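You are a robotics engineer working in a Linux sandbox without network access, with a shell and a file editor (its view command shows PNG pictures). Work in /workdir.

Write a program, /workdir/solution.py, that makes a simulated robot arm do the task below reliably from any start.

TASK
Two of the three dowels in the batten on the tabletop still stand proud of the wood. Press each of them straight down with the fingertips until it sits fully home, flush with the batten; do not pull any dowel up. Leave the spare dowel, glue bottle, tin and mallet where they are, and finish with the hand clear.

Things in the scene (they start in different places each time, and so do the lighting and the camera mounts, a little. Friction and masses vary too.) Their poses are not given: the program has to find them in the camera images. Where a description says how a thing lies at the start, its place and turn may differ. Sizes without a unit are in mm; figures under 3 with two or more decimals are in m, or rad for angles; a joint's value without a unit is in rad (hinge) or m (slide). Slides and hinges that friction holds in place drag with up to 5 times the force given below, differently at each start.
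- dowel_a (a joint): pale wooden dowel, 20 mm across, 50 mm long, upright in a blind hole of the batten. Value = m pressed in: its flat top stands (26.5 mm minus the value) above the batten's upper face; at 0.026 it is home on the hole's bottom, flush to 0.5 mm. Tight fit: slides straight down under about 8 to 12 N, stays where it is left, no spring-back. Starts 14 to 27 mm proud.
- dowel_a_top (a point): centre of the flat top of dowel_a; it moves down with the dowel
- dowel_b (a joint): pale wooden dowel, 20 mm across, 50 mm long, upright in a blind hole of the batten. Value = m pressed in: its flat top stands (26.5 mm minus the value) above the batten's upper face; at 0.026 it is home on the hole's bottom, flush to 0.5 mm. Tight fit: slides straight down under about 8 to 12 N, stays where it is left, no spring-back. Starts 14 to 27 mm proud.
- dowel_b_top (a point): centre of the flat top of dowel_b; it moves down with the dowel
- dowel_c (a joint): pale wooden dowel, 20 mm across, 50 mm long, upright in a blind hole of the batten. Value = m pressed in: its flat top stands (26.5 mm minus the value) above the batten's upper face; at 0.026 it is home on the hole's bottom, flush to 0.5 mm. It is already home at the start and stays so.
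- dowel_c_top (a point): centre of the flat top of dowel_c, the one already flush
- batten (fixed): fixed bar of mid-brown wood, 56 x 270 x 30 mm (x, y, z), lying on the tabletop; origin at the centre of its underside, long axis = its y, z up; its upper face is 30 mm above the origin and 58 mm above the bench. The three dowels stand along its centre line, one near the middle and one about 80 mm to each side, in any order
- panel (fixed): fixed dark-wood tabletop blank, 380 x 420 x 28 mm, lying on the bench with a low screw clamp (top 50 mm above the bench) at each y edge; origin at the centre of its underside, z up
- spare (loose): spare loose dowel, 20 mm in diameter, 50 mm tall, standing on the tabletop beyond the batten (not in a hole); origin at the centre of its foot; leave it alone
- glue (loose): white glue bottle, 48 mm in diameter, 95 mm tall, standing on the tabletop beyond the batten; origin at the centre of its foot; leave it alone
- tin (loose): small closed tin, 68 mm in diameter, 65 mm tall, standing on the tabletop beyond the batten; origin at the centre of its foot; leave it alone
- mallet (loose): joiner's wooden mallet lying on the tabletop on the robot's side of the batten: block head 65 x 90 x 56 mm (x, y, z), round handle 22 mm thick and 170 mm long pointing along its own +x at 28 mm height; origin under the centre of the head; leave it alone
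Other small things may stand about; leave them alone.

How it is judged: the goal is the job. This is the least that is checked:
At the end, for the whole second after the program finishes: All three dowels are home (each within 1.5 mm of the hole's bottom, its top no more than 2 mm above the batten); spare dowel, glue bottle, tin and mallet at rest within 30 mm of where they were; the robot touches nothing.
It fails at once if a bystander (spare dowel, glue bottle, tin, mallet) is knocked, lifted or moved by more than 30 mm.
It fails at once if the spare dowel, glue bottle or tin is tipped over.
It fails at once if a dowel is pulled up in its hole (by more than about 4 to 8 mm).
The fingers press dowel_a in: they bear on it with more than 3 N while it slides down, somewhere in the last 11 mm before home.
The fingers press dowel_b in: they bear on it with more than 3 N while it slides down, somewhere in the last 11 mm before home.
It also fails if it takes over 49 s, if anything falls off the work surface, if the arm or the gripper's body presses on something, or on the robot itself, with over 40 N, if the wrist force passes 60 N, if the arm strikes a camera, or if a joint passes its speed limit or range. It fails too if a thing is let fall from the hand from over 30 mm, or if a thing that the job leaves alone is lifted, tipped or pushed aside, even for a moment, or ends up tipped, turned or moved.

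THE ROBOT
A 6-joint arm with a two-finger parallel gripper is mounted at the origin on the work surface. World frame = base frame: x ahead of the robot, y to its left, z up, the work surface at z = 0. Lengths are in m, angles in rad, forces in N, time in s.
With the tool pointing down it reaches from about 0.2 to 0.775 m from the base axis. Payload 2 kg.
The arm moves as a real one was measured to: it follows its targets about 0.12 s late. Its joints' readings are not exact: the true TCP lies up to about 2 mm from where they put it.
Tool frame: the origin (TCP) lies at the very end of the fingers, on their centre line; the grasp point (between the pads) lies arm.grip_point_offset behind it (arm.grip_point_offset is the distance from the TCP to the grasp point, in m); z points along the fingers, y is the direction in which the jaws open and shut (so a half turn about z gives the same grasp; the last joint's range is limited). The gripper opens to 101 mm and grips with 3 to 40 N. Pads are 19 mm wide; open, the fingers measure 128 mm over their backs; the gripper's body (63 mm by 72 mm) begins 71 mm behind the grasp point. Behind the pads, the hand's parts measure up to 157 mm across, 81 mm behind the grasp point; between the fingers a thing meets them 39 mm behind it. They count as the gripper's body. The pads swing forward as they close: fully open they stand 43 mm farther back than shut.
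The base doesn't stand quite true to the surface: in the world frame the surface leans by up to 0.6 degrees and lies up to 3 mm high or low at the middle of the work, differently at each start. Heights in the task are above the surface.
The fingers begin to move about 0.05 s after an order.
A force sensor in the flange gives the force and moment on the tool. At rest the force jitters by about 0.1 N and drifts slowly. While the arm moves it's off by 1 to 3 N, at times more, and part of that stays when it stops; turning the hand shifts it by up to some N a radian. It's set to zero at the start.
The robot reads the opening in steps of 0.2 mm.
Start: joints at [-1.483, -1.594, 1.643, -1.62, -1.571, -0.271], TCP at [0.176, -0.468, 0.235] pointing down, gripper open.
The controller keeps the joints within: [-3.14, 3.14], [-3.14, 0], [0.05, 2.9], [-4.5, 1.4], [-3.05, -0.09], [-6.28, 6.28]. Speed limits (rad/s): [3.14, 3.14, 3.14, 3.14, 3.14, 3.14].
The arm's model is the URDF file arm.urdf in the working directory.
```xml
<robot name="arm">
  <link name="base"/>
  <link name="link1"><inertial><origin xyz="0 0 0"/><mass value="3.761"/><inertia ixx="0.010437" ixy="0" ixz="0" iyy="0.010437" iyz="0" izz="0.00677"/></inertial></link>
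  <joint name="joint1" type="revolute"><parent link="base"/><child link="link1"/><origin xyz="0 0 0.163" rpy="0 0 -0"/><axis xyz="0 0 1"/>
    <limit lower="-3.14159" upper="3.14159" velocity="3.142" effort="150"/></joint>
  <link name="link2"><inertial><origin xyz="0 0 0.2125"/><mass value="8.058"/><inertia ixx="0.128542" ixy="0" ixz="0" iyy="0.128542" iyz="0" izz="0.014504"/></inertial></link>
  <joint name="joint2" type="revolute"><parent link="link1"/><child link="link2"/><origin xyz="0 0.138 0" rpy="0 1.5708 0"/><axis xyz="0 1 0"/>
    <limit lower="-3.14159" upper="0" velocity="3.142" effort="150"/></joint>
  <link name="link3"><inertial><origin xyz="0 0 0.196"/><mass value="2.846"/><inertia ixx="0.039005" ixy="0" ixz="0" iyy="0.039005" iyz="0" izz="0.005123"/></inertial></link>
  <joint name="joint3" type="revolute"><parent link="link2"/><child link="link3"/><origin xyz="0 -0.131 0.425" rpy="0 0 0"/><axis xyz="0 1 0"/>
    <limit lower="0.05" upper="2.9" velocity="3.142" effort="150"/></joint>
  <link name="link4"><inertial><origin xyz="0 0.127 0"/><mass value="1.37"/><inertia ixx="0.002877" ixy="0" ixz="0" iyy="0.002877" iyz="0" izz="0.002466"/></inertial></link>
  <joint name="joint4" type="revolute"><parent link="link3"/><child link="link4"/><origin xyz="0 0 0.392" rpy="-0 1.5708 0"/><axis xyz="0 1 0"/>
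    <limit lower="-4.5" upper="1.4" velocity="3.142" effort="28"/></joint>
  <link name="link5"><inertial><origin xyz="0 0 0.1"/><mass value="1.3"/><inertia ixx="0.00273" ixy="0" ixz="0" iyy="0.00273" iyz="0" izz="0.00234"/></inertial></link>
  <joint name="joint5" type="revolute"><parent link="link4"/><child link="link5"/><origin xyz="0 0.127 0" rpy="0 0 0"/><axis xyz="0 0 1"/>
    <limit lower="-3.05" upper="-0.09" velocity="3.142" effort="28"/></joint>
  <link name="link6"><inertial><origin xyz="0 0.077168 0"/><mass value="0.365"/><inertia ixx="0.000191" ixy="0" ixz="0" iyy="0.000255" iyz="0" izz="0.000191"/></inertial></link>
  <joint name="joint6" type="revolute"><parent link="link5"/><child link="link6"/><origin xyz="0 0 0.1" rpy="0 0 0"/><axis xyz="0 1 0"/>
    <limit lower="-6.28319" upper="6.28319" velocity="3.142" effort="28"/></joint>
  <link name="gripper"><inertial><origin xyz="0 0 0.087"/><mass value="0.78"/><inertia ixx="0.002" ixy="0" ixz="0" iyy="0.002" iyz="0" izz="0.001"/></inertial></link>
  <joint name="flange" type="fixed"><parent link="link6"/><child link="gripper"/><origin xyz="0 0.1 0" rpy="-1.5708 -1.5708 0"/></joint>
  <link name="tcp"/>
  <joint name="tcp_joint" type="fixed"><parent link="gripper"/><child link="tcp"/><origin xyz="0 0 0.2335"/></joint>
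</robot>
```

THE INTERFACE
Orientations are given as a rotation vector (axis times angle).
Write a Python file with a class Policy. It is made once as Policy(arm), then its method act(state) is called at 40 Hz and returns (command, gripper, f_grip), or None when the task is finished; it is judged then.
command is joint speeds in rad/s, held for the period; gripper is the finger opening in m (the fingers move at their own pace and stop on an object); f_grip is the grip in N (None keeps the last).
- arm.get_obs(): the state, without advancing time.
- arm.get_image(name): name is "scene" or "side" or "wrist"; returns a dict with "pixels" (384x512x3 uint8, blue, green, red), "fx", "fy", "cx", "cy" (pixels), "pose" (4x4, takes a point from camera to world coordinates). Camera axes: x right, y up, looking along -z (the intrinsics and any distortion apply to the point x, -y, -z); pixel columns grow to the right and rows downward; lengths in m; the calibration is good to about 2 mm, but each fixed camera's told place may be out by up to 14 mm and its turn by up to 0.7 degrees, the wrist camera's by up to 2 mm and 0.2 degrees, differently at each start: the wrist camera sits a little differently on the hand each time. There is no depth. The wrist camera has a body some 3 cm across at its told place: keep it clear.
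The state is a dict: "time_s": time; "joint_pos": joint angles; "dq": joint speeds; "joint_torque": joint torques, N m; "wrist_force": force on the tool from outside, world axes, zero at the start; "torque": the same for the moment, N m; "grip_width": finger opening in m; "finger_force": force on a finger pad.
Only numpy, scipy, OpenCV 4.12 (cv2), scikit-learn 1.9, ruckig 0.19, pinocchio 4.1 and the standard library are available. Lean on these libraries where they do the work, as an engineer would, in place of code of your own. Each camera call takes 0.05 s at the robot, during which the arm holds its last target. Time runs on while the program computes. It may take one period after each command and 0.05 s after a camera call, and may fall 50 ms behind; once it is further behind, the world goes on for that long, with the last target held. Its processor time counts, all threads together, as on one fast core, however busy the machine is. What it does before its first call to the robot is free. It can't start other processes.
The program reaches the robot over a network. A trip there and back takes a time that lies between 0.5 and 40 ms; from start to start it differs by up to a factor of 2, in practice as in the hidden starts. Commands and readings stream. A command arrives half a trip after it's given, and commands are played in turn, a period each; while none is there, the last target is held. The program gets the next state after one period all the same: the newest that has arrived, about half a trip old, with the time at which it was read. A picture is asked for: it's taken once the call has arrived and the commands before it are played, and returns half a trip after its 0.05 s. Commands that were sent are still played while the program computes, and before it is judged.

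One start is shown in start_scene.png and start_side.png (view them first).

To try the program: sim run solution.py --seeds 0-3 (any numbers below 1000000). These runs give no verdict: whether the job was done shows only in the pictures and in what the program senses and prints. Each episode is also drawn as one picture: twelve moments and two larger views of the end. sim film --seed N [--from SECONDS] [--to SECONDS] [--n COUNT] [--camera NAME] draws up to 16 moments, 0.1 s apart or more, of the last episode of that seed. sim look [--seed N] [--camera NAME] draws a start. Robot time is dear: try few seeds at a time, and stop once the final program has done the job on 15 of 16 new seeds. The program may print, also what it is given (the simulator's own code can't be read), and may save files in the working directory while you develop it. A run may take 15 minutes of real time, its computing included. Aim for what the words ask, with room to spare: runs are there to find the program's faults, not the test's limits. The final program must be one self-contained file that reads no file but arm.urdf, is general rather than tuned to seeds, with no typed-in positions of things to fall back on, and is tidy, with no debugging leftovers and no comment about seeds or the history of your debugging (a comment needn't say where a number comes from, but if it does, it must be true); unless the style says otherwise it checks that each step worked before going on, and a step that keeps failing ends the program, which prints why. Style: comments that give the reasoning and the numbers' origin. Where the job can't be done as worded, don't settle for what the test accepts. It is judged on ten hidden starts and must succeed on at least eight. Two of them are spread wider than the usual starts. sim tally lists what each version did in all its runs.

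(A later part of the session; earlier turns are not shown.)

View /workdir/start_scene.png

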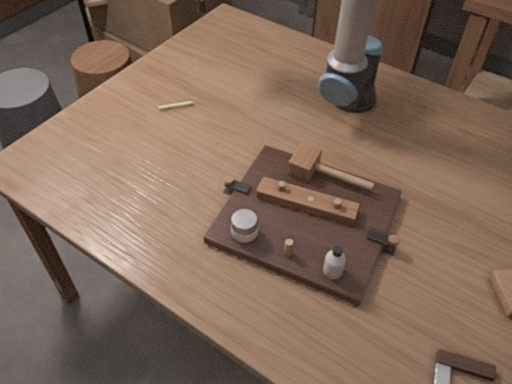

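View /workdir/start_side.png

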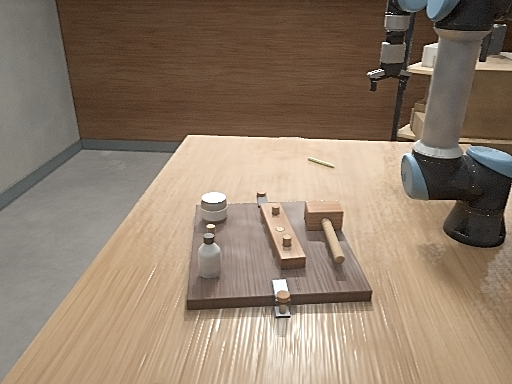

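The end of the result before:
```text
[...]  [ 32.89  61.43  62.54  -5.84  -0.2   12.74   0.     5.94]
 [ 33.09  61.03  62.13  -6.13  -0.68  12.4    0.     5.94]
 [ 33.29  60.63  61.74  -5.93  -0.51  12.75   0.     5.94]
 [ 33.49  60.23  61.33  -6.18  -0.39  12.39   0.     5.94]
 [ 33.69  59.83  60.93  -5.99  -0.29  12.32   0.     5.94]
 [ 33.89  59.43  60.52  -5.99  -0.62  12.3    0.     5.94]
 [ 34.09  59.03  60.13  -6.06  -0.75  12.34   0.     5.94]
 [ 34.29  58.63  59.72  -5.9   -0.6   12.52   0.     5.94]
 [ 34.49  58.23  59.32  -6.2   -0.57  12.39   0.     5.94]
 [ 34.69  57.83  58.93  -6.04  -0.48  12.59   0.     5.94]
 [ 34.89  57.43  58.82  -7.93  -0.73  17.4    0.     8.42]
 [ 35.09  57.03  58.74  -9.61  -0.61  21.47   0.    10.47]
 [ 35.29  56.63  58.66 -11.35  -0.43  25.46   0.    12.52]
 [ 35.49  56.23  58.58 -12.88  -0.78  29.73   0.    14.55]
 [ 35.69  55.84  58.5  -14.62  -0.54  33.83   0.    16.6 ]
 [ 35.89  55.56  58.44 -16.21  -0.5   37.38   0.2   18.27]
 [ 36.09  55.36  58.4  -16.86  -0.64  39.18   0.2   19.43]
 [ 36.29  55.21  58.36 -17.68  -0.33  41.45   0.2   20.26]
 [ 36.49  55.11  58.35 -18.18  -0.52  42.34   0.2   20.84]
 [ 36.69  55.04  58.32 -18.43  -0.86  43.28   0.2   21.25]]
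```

```bash
cd /workdir; cat > solution.py <<'E'
"""Press the two proud dowels home in the batten.

1. A fixed camera finds the batten, to within some 30 mm (its mount error).
2. Three wrist pictures give the three dowel tops in 3D; the lowest is flush.
3. The shut fingertips press each of the other two down to its hard stop.
4. After each press they touch the batten beside the dowel to prove it flush.

Units are m, rad, N and s. Steps are generators of joint targets, one a period.
"""
from itertools import combinations

import cv2
import numpy as np
import pinocchio as pin
import ruckig

cv2.setNumThreads(1)  # all threads' time counts, so more of them gain nothing

# ---- From the task description ----------------------------------------------
DT = 1 / 40
DEADLINE = 46.5         # leaves time to lift the hand within the 49 s allowed
REACH = (0.2, 0.775)    # from the base axis, tool down
OPEN, SHUT = 0.1, 0.0
GRIP = 40.0             # full grip, so that the load cannot spread the fingers
BATTEN_TOP = 0.058
DOWEL_RADIUS = 0.010

# ---- Looking -----------------------------------------------------------------
# TCP places for the wrist pictures: across and along the batten, and height.
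# They lie 100 mm or more apart for parallax and keep the batten in the picture.
# They pass well over the glue bottle (top at 123 mm), and the last is on the
# robot's side, so that the way down to the dowels crosses nothing tall.
NEAR_VIEWS = ((-0.03, -0.04, 0.19), (0.06, 0.01, 0.17), (-0.03, 0.06, 0.19))
# For a second try: a wider field, and other angles to move any glare.
FAR_VIEWS = ((0.08, 0.07, 0.21), (0.08, -0.05, 0.21), (-0.05, 0.01, 0.22))
MIN_RIM_SCORE = 0.5     # measured: dowel tops over 0.7, grain and shadow under 0.4

# ---- Moving ------------------------------------------------------------------
JOINT_SPEED, JOINT_ACCEL, JOINT_JERK = 1.2, 2.5, 15.0  # 38 % of the speed limit
HOVER_Z = 0.115         # 30 mm over the tallest dowel and the mallet's head
CLEAR_Z = 0.19          # final height, well over everything on the tabletop
STANDOFF = 0.008        # over a seen top: camera and arm are each good to 2-3 mm

# ---- Pressing ----------------------------------------------------------------
# Against a stop the force was measured to grow by about 11 N per commanded mm,
# and the arm reacts some 0.17 s late: an overshoot of 2 N per mm/s of speed.
FAST, SLOW = 0.008, 0.003
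SLOW_ZONE = 0.004       # above the expected stop; covers the camera's error
CONTACT_FORCE = 4.0     # over the sensor's 3 N error, under the 8 N least drag
SEAT_FORCE = 10.0       # a rise this far above the sliding drag is the stop
TOUCH_FORCE = 6.0       # light touch on the batten
# The drag may be several times the nominal 12 N, so no fixed force means "home".
# Speed fades to zero at FORCE_CAP, which keeps the wrist under its 60 N limit.
FORCE_CAP = 54.0
FORCE_GAIN = 0.25e-3    # m/s per N: time constant 0.36 s, twice the delay
STALL_FORCE = 52.0      # so near the cap that the hand has all but stopped
# The joints' give turns a measured 40 % of the load sideways. Yielding to that
# force keeps the push vertical, so the fingertips do not skid off.
SIDE_GAIN, SIDE_MAX = 0.15e-3, 0.003
HAND_STIFFNESS = 55e3   # N/m, measured: the flex that the joint readings include
HOME_WINDOW = 0.006     # camera error plus a 0.6 degree lean along the batten
FLUSH = 0.0013          # home is 0.5 mm proud and the task allows 2 mm
# Half the shut fingers (13.5 mm), the dowel's radius and 5 mm to spare.
BESIDE = 0.029


class StepFailed(Exception):
    """A step did not work; the message says why."""


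def turn(yaw):
    return np.array([[np.cos(yaw), -np.sin(yaw)], [np.sin(yaw), np.cos(yaw)]])


class Grid:
    """A level raster about a world point, turned by yaw."""

    def __init__(self, centre, yaw, half_size, cell):
        half = np.round(np.array(half_size) / cell).astype(int)
        self.size = tuple(2 * half + 1)
        self.to_world = np.c_[turn(yaw) * cell, centre - turn(yaw) @ half * cell]

    def xy(self, column_row):
        return self.to_world @ [*column_row, 1]

    def range_from_base(self):
        columns, rows = np.arange(self.size[0]), np.arange(self.size[1])[:, None]
        return np.hypot(*(a * columns + b * rows + c for a, b, c in self.to_world))


class View:
    """A picture and its world-to-pixel projection."""

    def __init__(self, image):
        self.pixels = image["pixels"].astype(np.float32)
        # The signs turn the camera's axes (y up, looking along -z) into pixel axes.
        intrinsics = np.array([[image["fx"], 0, -image["cx"]],
                               [0, -image["fy"], -image["cy"]],
                               [0, 0, -1]])
        self.projection = intrinsics @ np.linalg.inv(image["pose"])[:3]

    def rectify(self, layer, grid, z):
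        """Resample a layer of the picture so that things at height z are true to size."""
        homography = self.projection @ np.vstack([grid.to_world, [0, 0, z], [0, 0, 1]])
        return cv2.warpPerspective(layer, homography, grid.size,
                                   flags=cv2.WARP_INVERSE_MAP | cv2.INTER_LINEAR,
                                   borderMode=cv2.BORDER_REPLICATE)


def find_batten(view):
    """Centre and yaw of the 56 x 270 mm bar that best stands out from darker wood."""
    cell = 0.004
    # Red less half of blue favours mid-brown wood and discounts white glare. The log
    # makes contrast independent of the light; the 15 grey levels quiet dark noise.
    wood = np.log(np.maximum(view.pixels[..., 2] - view.pixels[..., 0] / 2, 0) + 15)

    def patches(plan, width, length):
        return cv2.blur(plan, (int(width / cell) | 1, int(length / cell) | 1))

    def at(plan, x, y):
        return np.roll(plan, (-round(y / cell), -round(x / cell)), (0, 1))

    found = []
    for yaw in np.radians(np.arange(-90, 90, 3)):
        grid = Grid((np.mean(REACH), 0), yaw, (0.6, 0.6), cell)  # the bench ahead
        plan = view.rectify(wood, grid, BATTEN_TOP)
        side, end = patches(plan, 0.02, 0.085), patches(plan, 0.05, 0.02)
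        # Inside against outside, for each third of both sides and for both ends.
        # The outer patches keep 15 mm off, past the batten's own side faces.
        steps = [at(side, s * 0.016, y) - at(side, s * 0.052, y)
                 for s in (-1, 1) for y in (-0.088, 0, 0.088)]
        steps += [at(end, 0, s * 0.12) - at(end, 0, s * 0.16) for s in (-1, 1)]
        # Saturate near the batten's usual contrast and demand that all eight
        # agree, so that one strong edge elsewhere cannot win.
        steps = np.tanh(np.array(steps) / 0.35)
        distance = grid.range_from_base()
        in_reach = ((distance > REACH[0]) & (distance < REACH[1])).astype(np.uint8)
        _, score, _, place = cv2.minMaxLoc(steps.mean(0) - steps.std(0), in_reach)
        found.append((score, grid.xy(place), yaw))
    return max(found, key=lambda item: item[0])[1:]


def rim_kernels(cell):
    """A ring on the dowel's rim, weighted by cos and sin of twice the bearing."""
    n = int(1.3 * DOWEL_RADIUS / cell)
    y, x = np.mgrid[-n:n + 1, -n:n + 1] * cell
    # One wrist pixel (0.6 mm) wide, and half of one inside the rim, to favour the
    # dowel's edge over that of the hole around it.
    ring = np.exp(-0.5 * ((np.hypot(x, y) - DOWEL_RADIUS + 0.0003) / 0.0006) ** 2)
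    return [(ring / ring.sum() * wave(2 * np.arctan2(y, x))).astype(np.float32)
            for wave in (np.cos, np.sin)]


def rim_score(plan, kernels):
    """How radial the edges are on a dowel-sized ring about each cell (1 at best).

    Only direction counts: depending on the light a top is paler or darker than
    the batten, or differs from it only in hue.
    """
    gx = cv2.Scharr(plan, -1, 1, 0, scale=1 / 32)
    gy = cv2.Scharr(plan, -1, 0, 1, scale=1 / 32)
    xx, yy, xy = (cv2.transform(g, np.ones((1, 3))) for g in (gx * gx, gy * gy, gx * gy))
    energy = xx + yy + 0.012 ** 2  # slopes under about 1 % a cell are noise
    return (cv2.filter2D((xx - yy) / energy, -1, kernels[0])
            + cv2.filter2D(2 * xy / energy, -1, kernels[1]))


def find_rims(views, centre, yaw):
    """(score, xyz) of dowel-sized discs near the batten, by a plane sweep.

    A rim falls on the same cells in all the views only at its true height.
    """
    cell, step = 0.0007, 0.002
    grid = Grid(centre, yaw, (0.06, 0.16), cell)  # the batten plus 30 mm all round
    heights = BATTEN_TOP + np.arange(-0.010, 0.038, step)  # 0 to 27 mm proud, +-10
    kernels = rim_kernels(cell)
    layers = [np.log(view.pixels + 10) for view in views]
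    scores = np.array([np.mean([rim_score(view.rectify(layer, grid, z), kernels)
                                for view, layer in zip(views, layers)], axis=0)
                       for z in heights])
    best, rims = scores.max(0), []
    for _ in range(6):  # three dowels, and room for the spare and false hits
        _, score, _, place = cv2.minMaxLoc(best)
        if score < MIN_RIM_SCORE:
            break
        z = heights[scores[:, place[1], place[0]].argmax()]
        rims.append((score, np.r_[grid.xy(place), z]))
        cv2.circle(best, place, int(3 * DOWEL_RADIUS / cell), -1, cv2.FILLED)
    return rims


def pick_dowels(rims, yaw):
    """The three tops, lowest first, that fit the task's description, or None.

    They must form a row about 80 mm apart, which rules out the spare dowel, with
    one flush and two 14 to 27 mm proud. Each bound allows for camera error.
    """
    fits = []
    for trio in combinations(rims, 3):
        row = sorted((top for _, top in trio), key=lambda top: top[:2] @ turn(yaw)[:, 1])
        gaps = np.diff(row, axis=0)[:, :2]
        off_line = abs(np.linalg.det(gaps)) / np.linalg.norm(gaps.sum(0))
        tops = sorted(row, key=lambda top: top[2])
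        if (off_line < 0.010
                and all(0.045 < gap < 0.12 for gap in np.linalg.norm(gaps, axis=1))
                and abs(tops[0][2] - BATTEN_TOP) < 0.011
                and all(0.007 < top[2] - tops[0][2] < 0.034 for top in tops[1:])):
            fits.append((sum(score for score, _ in trio), tops))
    return max(fits, key=lambda fit: fit[0])[1] if fits else None


class Policy:
    def __init__(self, arm):
        self.arm = arm
        self.model = pin.buildModelFromUrdf("arm.urdf")
        self.data = self.model.createData()
        self.tcp_frame = self.model.getFrameId("tcp")
        self.state = None
        self.q = None        # the joint target: the sum of the speeds sent so far
        self.yaw = 0.0       # of the hand; at the batten's, the jaws lie along it
        self.opening = OPEN
        self.steps = self.run()

    def act(self, state):
        self.state = state
        if self.q is None:
            self.q = np.array(state["joint_pos"])
        target = next(self.steps, None)
        if target is None:
            return None
        speeds, self.q = (target - self.q) / DT, target
        return speeds, self.opening, GRIP

    # ---- The job -------------------------------------------------------------

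    def run(self):
        try:
            flush, *proud = yield from self.find_dowels()
            yield from self.shut_fingers()
            for top in proud:
                yield from self.seat(top, flush)
            print("Done: both dowels are home.")
        except StepFailed as reason:
            print(f"Stopped: {reason}.")
        x, y, z = self.pose(self.q).translation
        if z < HOVER_Z + STANDOFF:
            yield from self.move((x, y), CLEAR_Z)
        yield from self.wait()

    def find_dowels(self):
        # Both pictures are taken now, before the arm can hide the batten.
        fixed = {name: View(self.arm.get_image(name)) for name in ("scene", "side")}
        for name, places in (("scene", NEAR_VIEWS), ("side", FAR_VIEWS), ("scene", FAR_VIEWS)):
            centre, self.yaw = find_batten(fixed[name])
            views = yield from self.photograph(centre, places)
            tops = pick_dowels(find_rims(views, centre, self.yaw), self.yaw)
            if tops is not None:
                return tops
            print(f"No row of dowels seen where the {name} camera put the batten.")
        raise StepFailed("could not find one flush and two proud dowels in three looks")

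    def photograph(self, centre, places):
        views = []
        for across, along, z in places:
            xy = centre + turn(self.yaw) @ (across, along)
            distance = np.linalg.norm(xy)
            yield from self.move(xy * np.clip(distance, *REACH) / distance, z)
            yield from self.wait()
            views.append(View(self.arm.get_image("wrist")))
        return views

    def shut_fingers(self):
        """Shut, the tips make one face of about 19 x 27 mm at the TCP."""
        self.opening = SHUT
        for _ in range(round(3.0 / DT)):  # they were measured to need under 1.5 s
            if self.state["grip_width"] < 0.001:
                return
            yield self.q
        raise StepFailed("the fingers did not shut")

    def seat(self, top, flush):
        """Press the dowel at `top` home and prove it; `flush` is the one already home."""
        xy, home_z = top[:2], flush[2]
        # Between any two dowels there is sure to be batten.
        beside = xy + BESIDE * (flush[:2] - xy) / np.linalg.norm(flush[:2] - xy)
        start_z, travel = top[2] + STANDOFF, 0.0
        yield from self.move(xy, HOVER_Z)
        for extra_force in (SEAT_FORCE, FORCE_CAP):  # the second try is all out
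            first_z, stop_z, drag = yield from self.press(xy, start_z, home_z, extra_force)
            travel += first_z - stop_z
            if stop_z > home_z + HOME_WINDOW:
                raise StepFailed(f"a dowel sticks {1e3 * (stop_z - home_z):.0f} mm proud "
                                 f"under {STALL_FORCE:.0f} N, all that is safe for the wrist")
            if travel < 0.007:  # half the least that a dowel can stand proud
                raise StepFailed("the fingers reached the batten without meeting a proud dowel")
            start_z = stop_z + SLOW_ZONE
            proud = stop_z - (yield from self.touch(beside, start_z, stop_z))
            print(f"Dowel at {xy.round(3)}: pressed {1e3 * travel:.1f} mm against "
                  f"{drag:.0f} N, now {1e3 * proud:.1f} mm above the batten.")
            if proud < FLUSH:
                yield from self.move(beside, HOVER_Z)
                return
        raise StepFailed("a dowel is not flush after two presses")

    # ---- Guarded moves -------------------------------------------------------

    def press(self, xy, start_z, home_z, extra_force):
        """Push to the hard stop. Returns the first and last contact height, and the drag."""
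        def seated(heights, forces):
            # Most of the contact is spent sliding, so its median force is the drag.
            return (heights[-1] < home_z + HOME_WINDOW
                    and forces[-1] > np.median(forces) + extra_force)

        heights, forces = yield from self.descend(xy, start_z, home_z, seated)
        return heights[0], heights[-1], np.median(forces)

    def touch(self, xy, start_z, expected_z):
        """Height of the surface under xy, by a light touch."""
        heights, _ = yield from self.descend(xy, start_z, expected_z,
                                             lambda _, forces: forces[-1] > TOUCH_FORCE)
        return heights[-1]

    def descend(self, xy, start_z, expected_z, done):
        """Go straight down until done(heights, forces) or stalled, then lift just off.

        Returns those two lists: surface height and force for each period of contact.
        """
        yield from self.move(xy, start_z)
        yield from self.wait()
        zero = yield from self.resting_force()
        z, give, heights, forces = start_z, np.zeros(2), [], []
        while True:
            force = self.state["wrist_force"] - zero
            load = np.linalg.norm(force)
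            tip_z = self.pose(self.state["joint_pos"]).translation[2] + force[2] / HAND_STIFFNESS
            if force[2] > CONTACT_FORCE:
                heights.append(tip_z)
                forces.append(force[2])
                if load > STALL_FORCE or done(heights, forces):
                    break
            if tip_z < expected_z - 2 * HOME_WINDOW:
                raise StepFailed("nothing firm was met at the height of the batten")
            if self.state["time_s"] > DEADLINE:
                raise StepFailed("out of time")
            speed = FAST if tip_z > expected_z + SLOW_ZONE else SLOW
            z -= DT * min(speed, FORCE_GAIN * (FORCE_CAP - load))
            if forces:
                give = np.clip(give + DT * SIDE_GAIN * force[:2], -SIDE_MAX, SIDE_MAX)
            yield self.joints_for(xy + give, z)
        yield from self.move(xy, tip_z + SLOW_ZONE)
        return heights, forces

    def resting_force(self):
        """The sensor's zero, taken anew since it shifts with every move."""
        readings = []
        for _ in range(4):
            readings.append(self.state["wrist_force"])
            yield self.q
        return np.mean(readings, axis=0)

    # ---- Free moves and kinematics -------------------------------------------

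    def move(self, xy, z):
        """Jerk-limited move from rest to rest, along a straight line in joint space."""
        request = ruckig.InputParameter(6)
        request.current_position = self.q
        request.target_position = self.joints_for(xy, z)
        request.max_velocity = [JOINT_SPEED] * 6
        request.max_acceleration = [JOINT_ACCEL] * 6
        request.max_jerk = [JOINT_JERK] * 6
        request.synchronization = ruckig.Synchronization.Phase
        path = ruckig.Trajectory(6)
        ruckig.Ruckig(6).calculate(request, path)
        for t in np.arange(DT, path.duration + DT, DT):
            yield np.array(path.at_time(min(t, path.duration))[0])

    def wait(self):
        """Hold for three times the arm's 0.12 s lag, so that it comes to rest."""
        for _ in range(round(0.36 / DT)):
            yield self.q

    def pose(self, q):
        pin.framesForwardKinematics(self.model, self.data, np.asarray(q))
        return self.data.oMf[self.tcp_frame].copy()

    def joints_for(self, xy, z):
        """Joint angles that put the TCP there, pointing down (damped Newton steps)."""
        goal = pin.SE3(pin.rpy.rpyToMatrix(np.pi, 0, self.yaw), np.array([*xy, z]))
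        q = self.q.copy()
        for _ in range(100):
            error = pin.log6(self.pose(q).actInv(goal)).vector
            if np.linalg.norm(error) < 1e-7:
                return q
            jacobian = pin.computeFrameJacobian(self.model, self.data, q, self.tcp_frame)
            step = np.linalg.solve(jacobian.T @ jacobian + 1e-6 * np.eye(6), jacobian.T @ error)
            # Steps of at most 0.2 rad keep the elbow and wrist on their present side.
            q = np.clip(q + step * min(1, 0.2 / np.abs(step).max()),
                        self.model.lowerPositionLimit + 0.05,
                        self.model.upperPositionLimit - 0.05)
        raise StepFailed(f"cannot reach {np.round(goal.translation, 3)}")
E
cat > devtail.py <<'E'

import pickle
_P=Policy
class Policy(_P):
    def __init__(s,arm):
        super().__init__(arm); s.log=[]; s.shots=[]
    def act(s,st):
        r=super().act(st)
        s.log.append([st['time_s'],*s.pose(s.q).translation,*s.pose(st['joint_pos']).translation,*st['wrist_force']]); return r
    def photograph(s,c,places):
        v=yield from super().photograph(c,places); s.c=c
        s.shots.append((c,s.yaw,[(x.pixels.astype(np.uint8),x.projection) for x in v])); return v
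    def run(s):
        fx={n:s.arm.get_image(n) for n in("scene","side")}
        yield from super().run(); print('t',s.state['time_s'])
        s.opening=OPEN; yield from s.wait()
        yield from s.photograph(s.c,NEAR_VIEWS)
        pickle.dump((fx,s.shots,np.array(s.log)),open(f"data/r_{s.c[0]:.3f}_{s.c[1]:.3f}.pkl","wb"))
E
cat solution.py devtail.py > dev.py; sim run dev.py --seeds 100-103
```

```text
seed 100: ran (32.02 s, 0.72 s of it while the program computed)
  peaks (forces smoothed over 0.04 s; joint_speed as a share of its limit): {'wrist_N': 24.91, 'joint_speed': 0.38}
  printed:
    Dowel at [0.507 0.214]: pressed 16.7 mm against 12 N, now 0.5 mm above the batten.
    Dowel at [0.504 0.044]: pressed 20.0 mm against 10 N, now 0.5 mm above the batten.
    Done: both dowels are home.
    t 27.0333
seed 101: ran (32.19 s, 1.03 s of it while the program computed)
  peaks (forces smoothed over 0.04 s; joint_speed as a share of its limit): {'wrist_N': 23.69, 'joint_speed': 0.38}
  printed:
    Dowel at [ 0.563 -0.194]: pressed 18.2 mm against 12 N, now 0.5 mm above the batten.
    Dowel at [ 0.583 -0.025]: pressed 21.9 mm against 12 N, now 0.4 mm above the batten.
    Done: both dowels are home.
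    t 27.0083
seed 102: ran (30.82 s, 1.09 s of it while the program computed)
  peaks (forces smoothed over 0.04 s; joint_speed as a share of its limit): {'wrist_N': 24.39, 'joint_speed': 0.38}
  printed:
    Dowel at [ 0.59  -0.057]: pressed 18.9 mm against 12 N, now 0.6 mm above the batten.
    Dowel at [0.647 0.008]: pressed 17.4 mm against 12 N, now 0.6 mm above the batten.
    Done: both dowels are home.
    t 25.6333
seed 103: ran (31.67 s, 0.71 s of it while the program computed)
  peaks (forces smoothed over 0.04 s; joint_speed as a share of its limit): {'wrist_N': 24.09, 'joint_speed': 0.38}
  printed:
    Dowel at [ 0.593 -0.031]: pressed 14.9 mm against 12 N, now 0.5 mm above the batten.
    Dowel at [0.542 0.116]: pressed 18.2 mm against 12 N, now 0.4 mm above the batten.
    Done: both dowels are home.
    t 26.4833
seed 100 drawn, picture: /workdir/pics/film_12_100.png
seed 101 drawn, picture: /workdir/pics/film_12_101.png
seed 102 drawn, picture: /workdir/pics/film_12_102.png
seed 103 drawn, picture: /workdir/pics/film_12_103.png
4 run
```

View /workdir/pics/film_12_102.png

```bash
cd /workdir; cat > t3.py <<'E'
from solution import *
import pickle,glob
np.set_printoptions(precision=1,suppress=True,linewidth=200)
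def mk(p,P):
    v=View.__new__(View);v.pixels=p.astype(np.float32);v.projection=P;return v
rows=[]
for f in sorted(glob.glob('data/r_*')):
    fx,shots,L=pickle.load(open(f,'rb'));print(f)
    for n in fx: c,y=find_batten(View(fx[n]));print('  ',n,c*1000,round(np.degrees(y)))
    for c,y,vs in shots: print('  ',[(round(s,2),p*1000) for s,p in find_rims([mk(*v) for v in vs],c,y)])
    rows.append(np.hstack([shots[0][2][0][0],shots[0][2][1][0],shots[-1][2][1][0]]))
cv2.imwrite('m.png',np.vstack(rows))
L[:,1:7]*=1000;print(L[(L[:,0]>7)&(L[:,0]<18)][::8])
E
python t3.py
```

View /workdir/m.png

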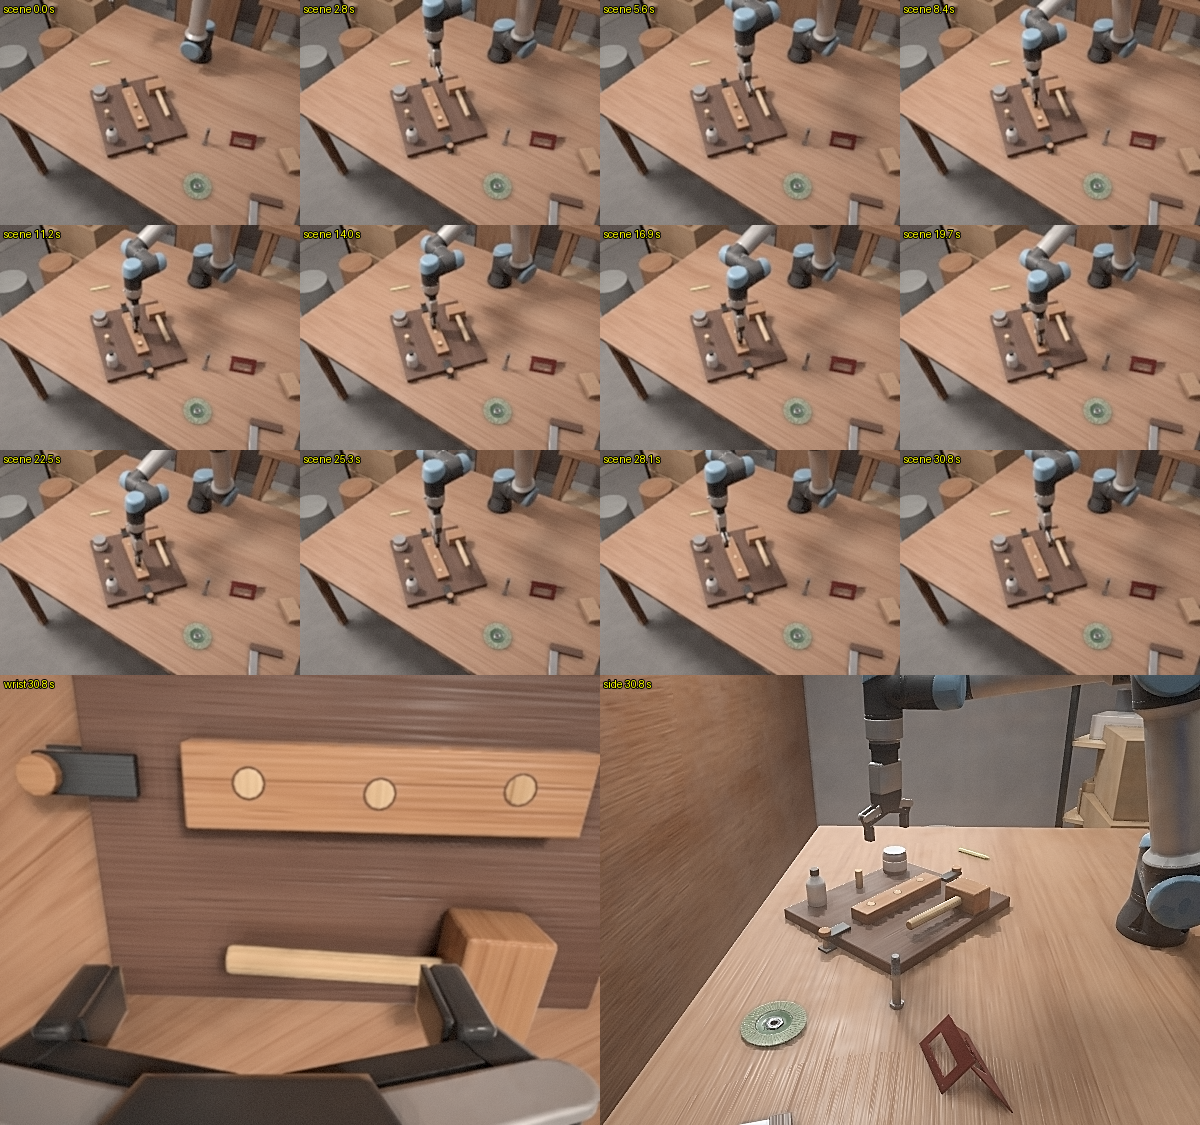

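```text
data/r_0.502_0.127.pkl
   scene [502.2 127.4] -3
   side [511.5 152. ] 0
   [(0.91, array([504.1,  43.9,  78. ])), (0.86, array([507.4, 214.1,  74. ])), (0.72, array([502.6, 135.1,  58. ]))]
   [(0.83, array([503.4,  43.9,  56. ])), (0.78, array([506.8, 214.8,  54. ])), (0.71, array([502.6, 135.1,  56. ]))]
data/r_0.575_0.028.pkl
   scene [575.   28.4] 18
   side [558.8  65.2] 18
   [(0.93, array([592.9, -31.3,  70. ])), (0.88, array([568.3,  46.9,  56. ])), (0.85, array([542.2, 115.7,  74. ]))]
   [(0.91, array([592.3, -31.5,  54. ])), (0.88, array([568.5,  46.2,  56. ])), (0.84, array([541.4, 116.1,  54. ]))]
data/r_0.581_-0.106.pkl
   scene [ 580.9 -106.3] -6
   side [ 576.1 -113.9] -6
   [(0.9, array([583.1, -24.9,  78. ])), (0.84, array([ 570.9, -107.4,   56. ])), (0.76, array([ 562.6, -193.8,   74. ]))]
   [(0.89, array([582.4, -24.9,  56. ])), (0.84, array([ 570.9, -107.4,   56. ])), (0.78, array([ 563.2, -194.6,   56. ]))]
data/r_0.591_-0.055.pkl
   scene [590.8 -55.2] -36
   side [595.7 -82.5] -39
   [(0.93, array([646.9,   7.8,  72. ])), (0.93, array([590.1, -57.3,  72. ])), (0.84, array([ 539. , -133.6,   54. ]))]
   [(0.9, array([646.8,   8.8,  54. ])), (0.88, array([590.5, -56.8,  54. ])), (0.84, array([ 539. , -133.6,   54. ]))]
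[[  7.  590.9 -54.8 117.9 595.2 -39.6 134.7  -0.1   0.2  -0.5]
 [  7.2 590.1 -57.4 114.9 590.3 -56.  116.4  -0.1  -0.5   0.1]
 [  7.4 590.4 -57.5 101.6 590.3 -57.4 112.5  -0.3   0.3   1.3]
 [  7.6 590.1 -57.4  81.7 590.4 -57.5  93.7   0.7  -0.8  -0.2]
 [  7.8 590.1 -57.3  80.  590.  -57.3  80.8   0.1  -0.4  -0.3]
 [  8.  590.1 -57.3  80.  590.1 -57.4  80.   -0.   -0.2   0.4]
 [  8.2 590.1 -57.3  79.8 590.1 -57.3  80.    0.1  -0.1   0.3]
 [  8.4 590.1 -57.3  78.2 590.1 -57.4  79.2   0.4  -0.    0.7]
 [  8.6 590.1 -57.3  76.6 590.1 -57.4  77.7  -0.3  -0.3   0.7]
 [  8.8 590.1 -57.3  75.  590.1 -57.4  76.1  -0.8   0.5   5.3]
 [  9.  590.  -57.3  73.4 590.3 -57.4  75.3  -4.4   1.1  12.3]
 [  9.2 589.8 -57.3  71.8 590.3 -57.4  73.8  -3.6   0.6  12.2]
 [  9.4 589.7 -57.2  70.2 590.2 -57.4  72.2  -2.8   1.2  12.1]
 [  9.6 589.7 -57.2  68.6 590.2 -57.3  70.6  -2.7   0.7  12. ]
 [  9.8 589.6 -57.2  67.  590.2 -57.3  69.1  -2.2   0.9  12.6]
 [ 10.  589.5 -57.2  65.4 590.1 -57.3  67.5  -2.    0.9  12.3]
 [ 10.2 589.5 -57.1  63.8 590.1 -57.3  65.9  -1.7   1.   12.7]
 [ 10.4 589.4 -57.1  62.2 590.1 -57.3  64.3  -1.7   0.8  12.1]
 [ 10.6 589.4 -57.1  60.6 590.1 -57.2  62.7  -1.4   0.8  12.3]
 [ 10.8 589.3 -57.1  59.  590.1 -57.2  61.1  -0.9   0.4  12.1]
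 [ 11.  589.3 -57.   57.4 590.1 -57.2  59.6  -0.7   1.1  12.5]
 [ 11.2 589.3 -57.   55.8 590.  -57.2  58.   -0.6   1.2  12.7]
 [ 11.4 589.2 -57.   55.2 590.1 -57.2  57.   -2.6   1.1  18.6]
 [ 11.6 589.3 -57.   55.9 590.2 -57.2  56.9  -4.9   1.8  24.2]
 [ 11.8 590.1 -57.3  61.3 589.7 -57.2  58.5   0.2  -0.6  -0. ]
 [ 12.  587.5 -61.5  61.3 590.  -57.6  61.2   0.4   0.4  -0.5]
 [ 12.2 575.5 -79.3  61.3 583.1 -68.1  61.3   1.2  -0.2  -0.1]
 [ 12.4 573.9 -81.4  61.3 574.8 -80.4  61.4   0.3  -0.3  -0.4]
 [ 12.6 573.9 -81.4  61.3 574.  -81.4  61.3  -0.    0.4   0.1]
 [ 12.8 573.9 -81.4  61.1 573.9 -81.4  61.3   0.1   0.2  -0.2]
 [ 13.  573.9 -81.4  60.5 573.9 -81.4  60.9  -0.    0.2  -0.1]
 [ 13.2 573.9 -81.4  59.9 573.9 -81.4  60.3   0.    0.5   0. ]
 [ 13.4 573.9 -81.4  59.3 573.9 -81.4  59.7  -0.1   0.3  -0.1]
 [ 13.6 573.9 -81.4  58.7 573.9 -81.4  59.1  -0.2   0.3   0.1]
 [ 13.8 573.9 -81.4  58.1 573.9 -81.4  58.5  -0.5   0.3   0.2]
 [ 14.  573.9 -81.4  57.5 573.9 -81.4  57.9   0.1   0.1   0.4]
 [ 14.2 573.9 -81.4  56.9 573.9 -81.4  57.3   0.1   0.4   0.1]
 [ 14.4 573.9 -81.4  56.3 573.9 -81.4  56.7  -0.3  -0.   -0. ]
 [ 14.6 573.9 -81.4  57.  574.  -81.4  56.5  -3.5   1.3   8.1]
 [ 14.8 573.9 -81.4  60.7 573.9 -81.4  59.    0.1  -0.6   0.2]
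 [ 15.  574.3 -81.6  68.5 573.9 -81.4  61.4   0.4  -0.6  -0.9]
 [ 15.2 574.6 -81.7  98.6 574.4 -81.7  78.1  -0.1  -0.1  -1. ]
 [ 15.4 574.  -81.4 114.8 574.6 -81.7 106.4  -0.3  -0.3   1.1]
 [ 15.6 575.8 -79.6 115.1 574.1 -81.4 114.7  -0.1  -0.2  -0.1]
 [ 15.8 601.4 -53.  116.1 582.3 -73.4 115.5  -0.2  -1.5   0. ]
 [ 16.  636.2  -8.5 115.6 614.4 -37.9 116.3   0.6   0.2   0.4]
 [ 16.2 646.9   7.7 115.  641.4  -0.6 115.3   0.1   0.4  -0.4]
 [ 16.4 647.    7.8 111.4 646.7   7.5 114.8  -0.   -0.1   0.4]
 [ 16.6 647.2   7.7  89.1 647.4   7.7 104.4   0.1   0.5   2. ]
 [ 16.8 646.9   7.8  80.  646.9   7.8  84.2   0.3  -0.9  -0.8]
 [ 17.  646.9   7.8  80.  646.9   7.8  80.1   0.3  -0.5   0.2]
 [ 17.2 646.9   7.8  80.  646.9   7.8  80.    0.   -0.3   0. ]
 [ 17.4 646.9   7.8  79.  646.9   7.8  79.9  -0.1  -0.3   0.1]
 [ 17.6 646.9   7.8  77.4 646.9   7.8  78.5   0.4  -0.3   0.1]
 [ 17.8 646.9   7.8  75.8 646.9   7.8  76.9  -0.2   0.    0. ]]
```

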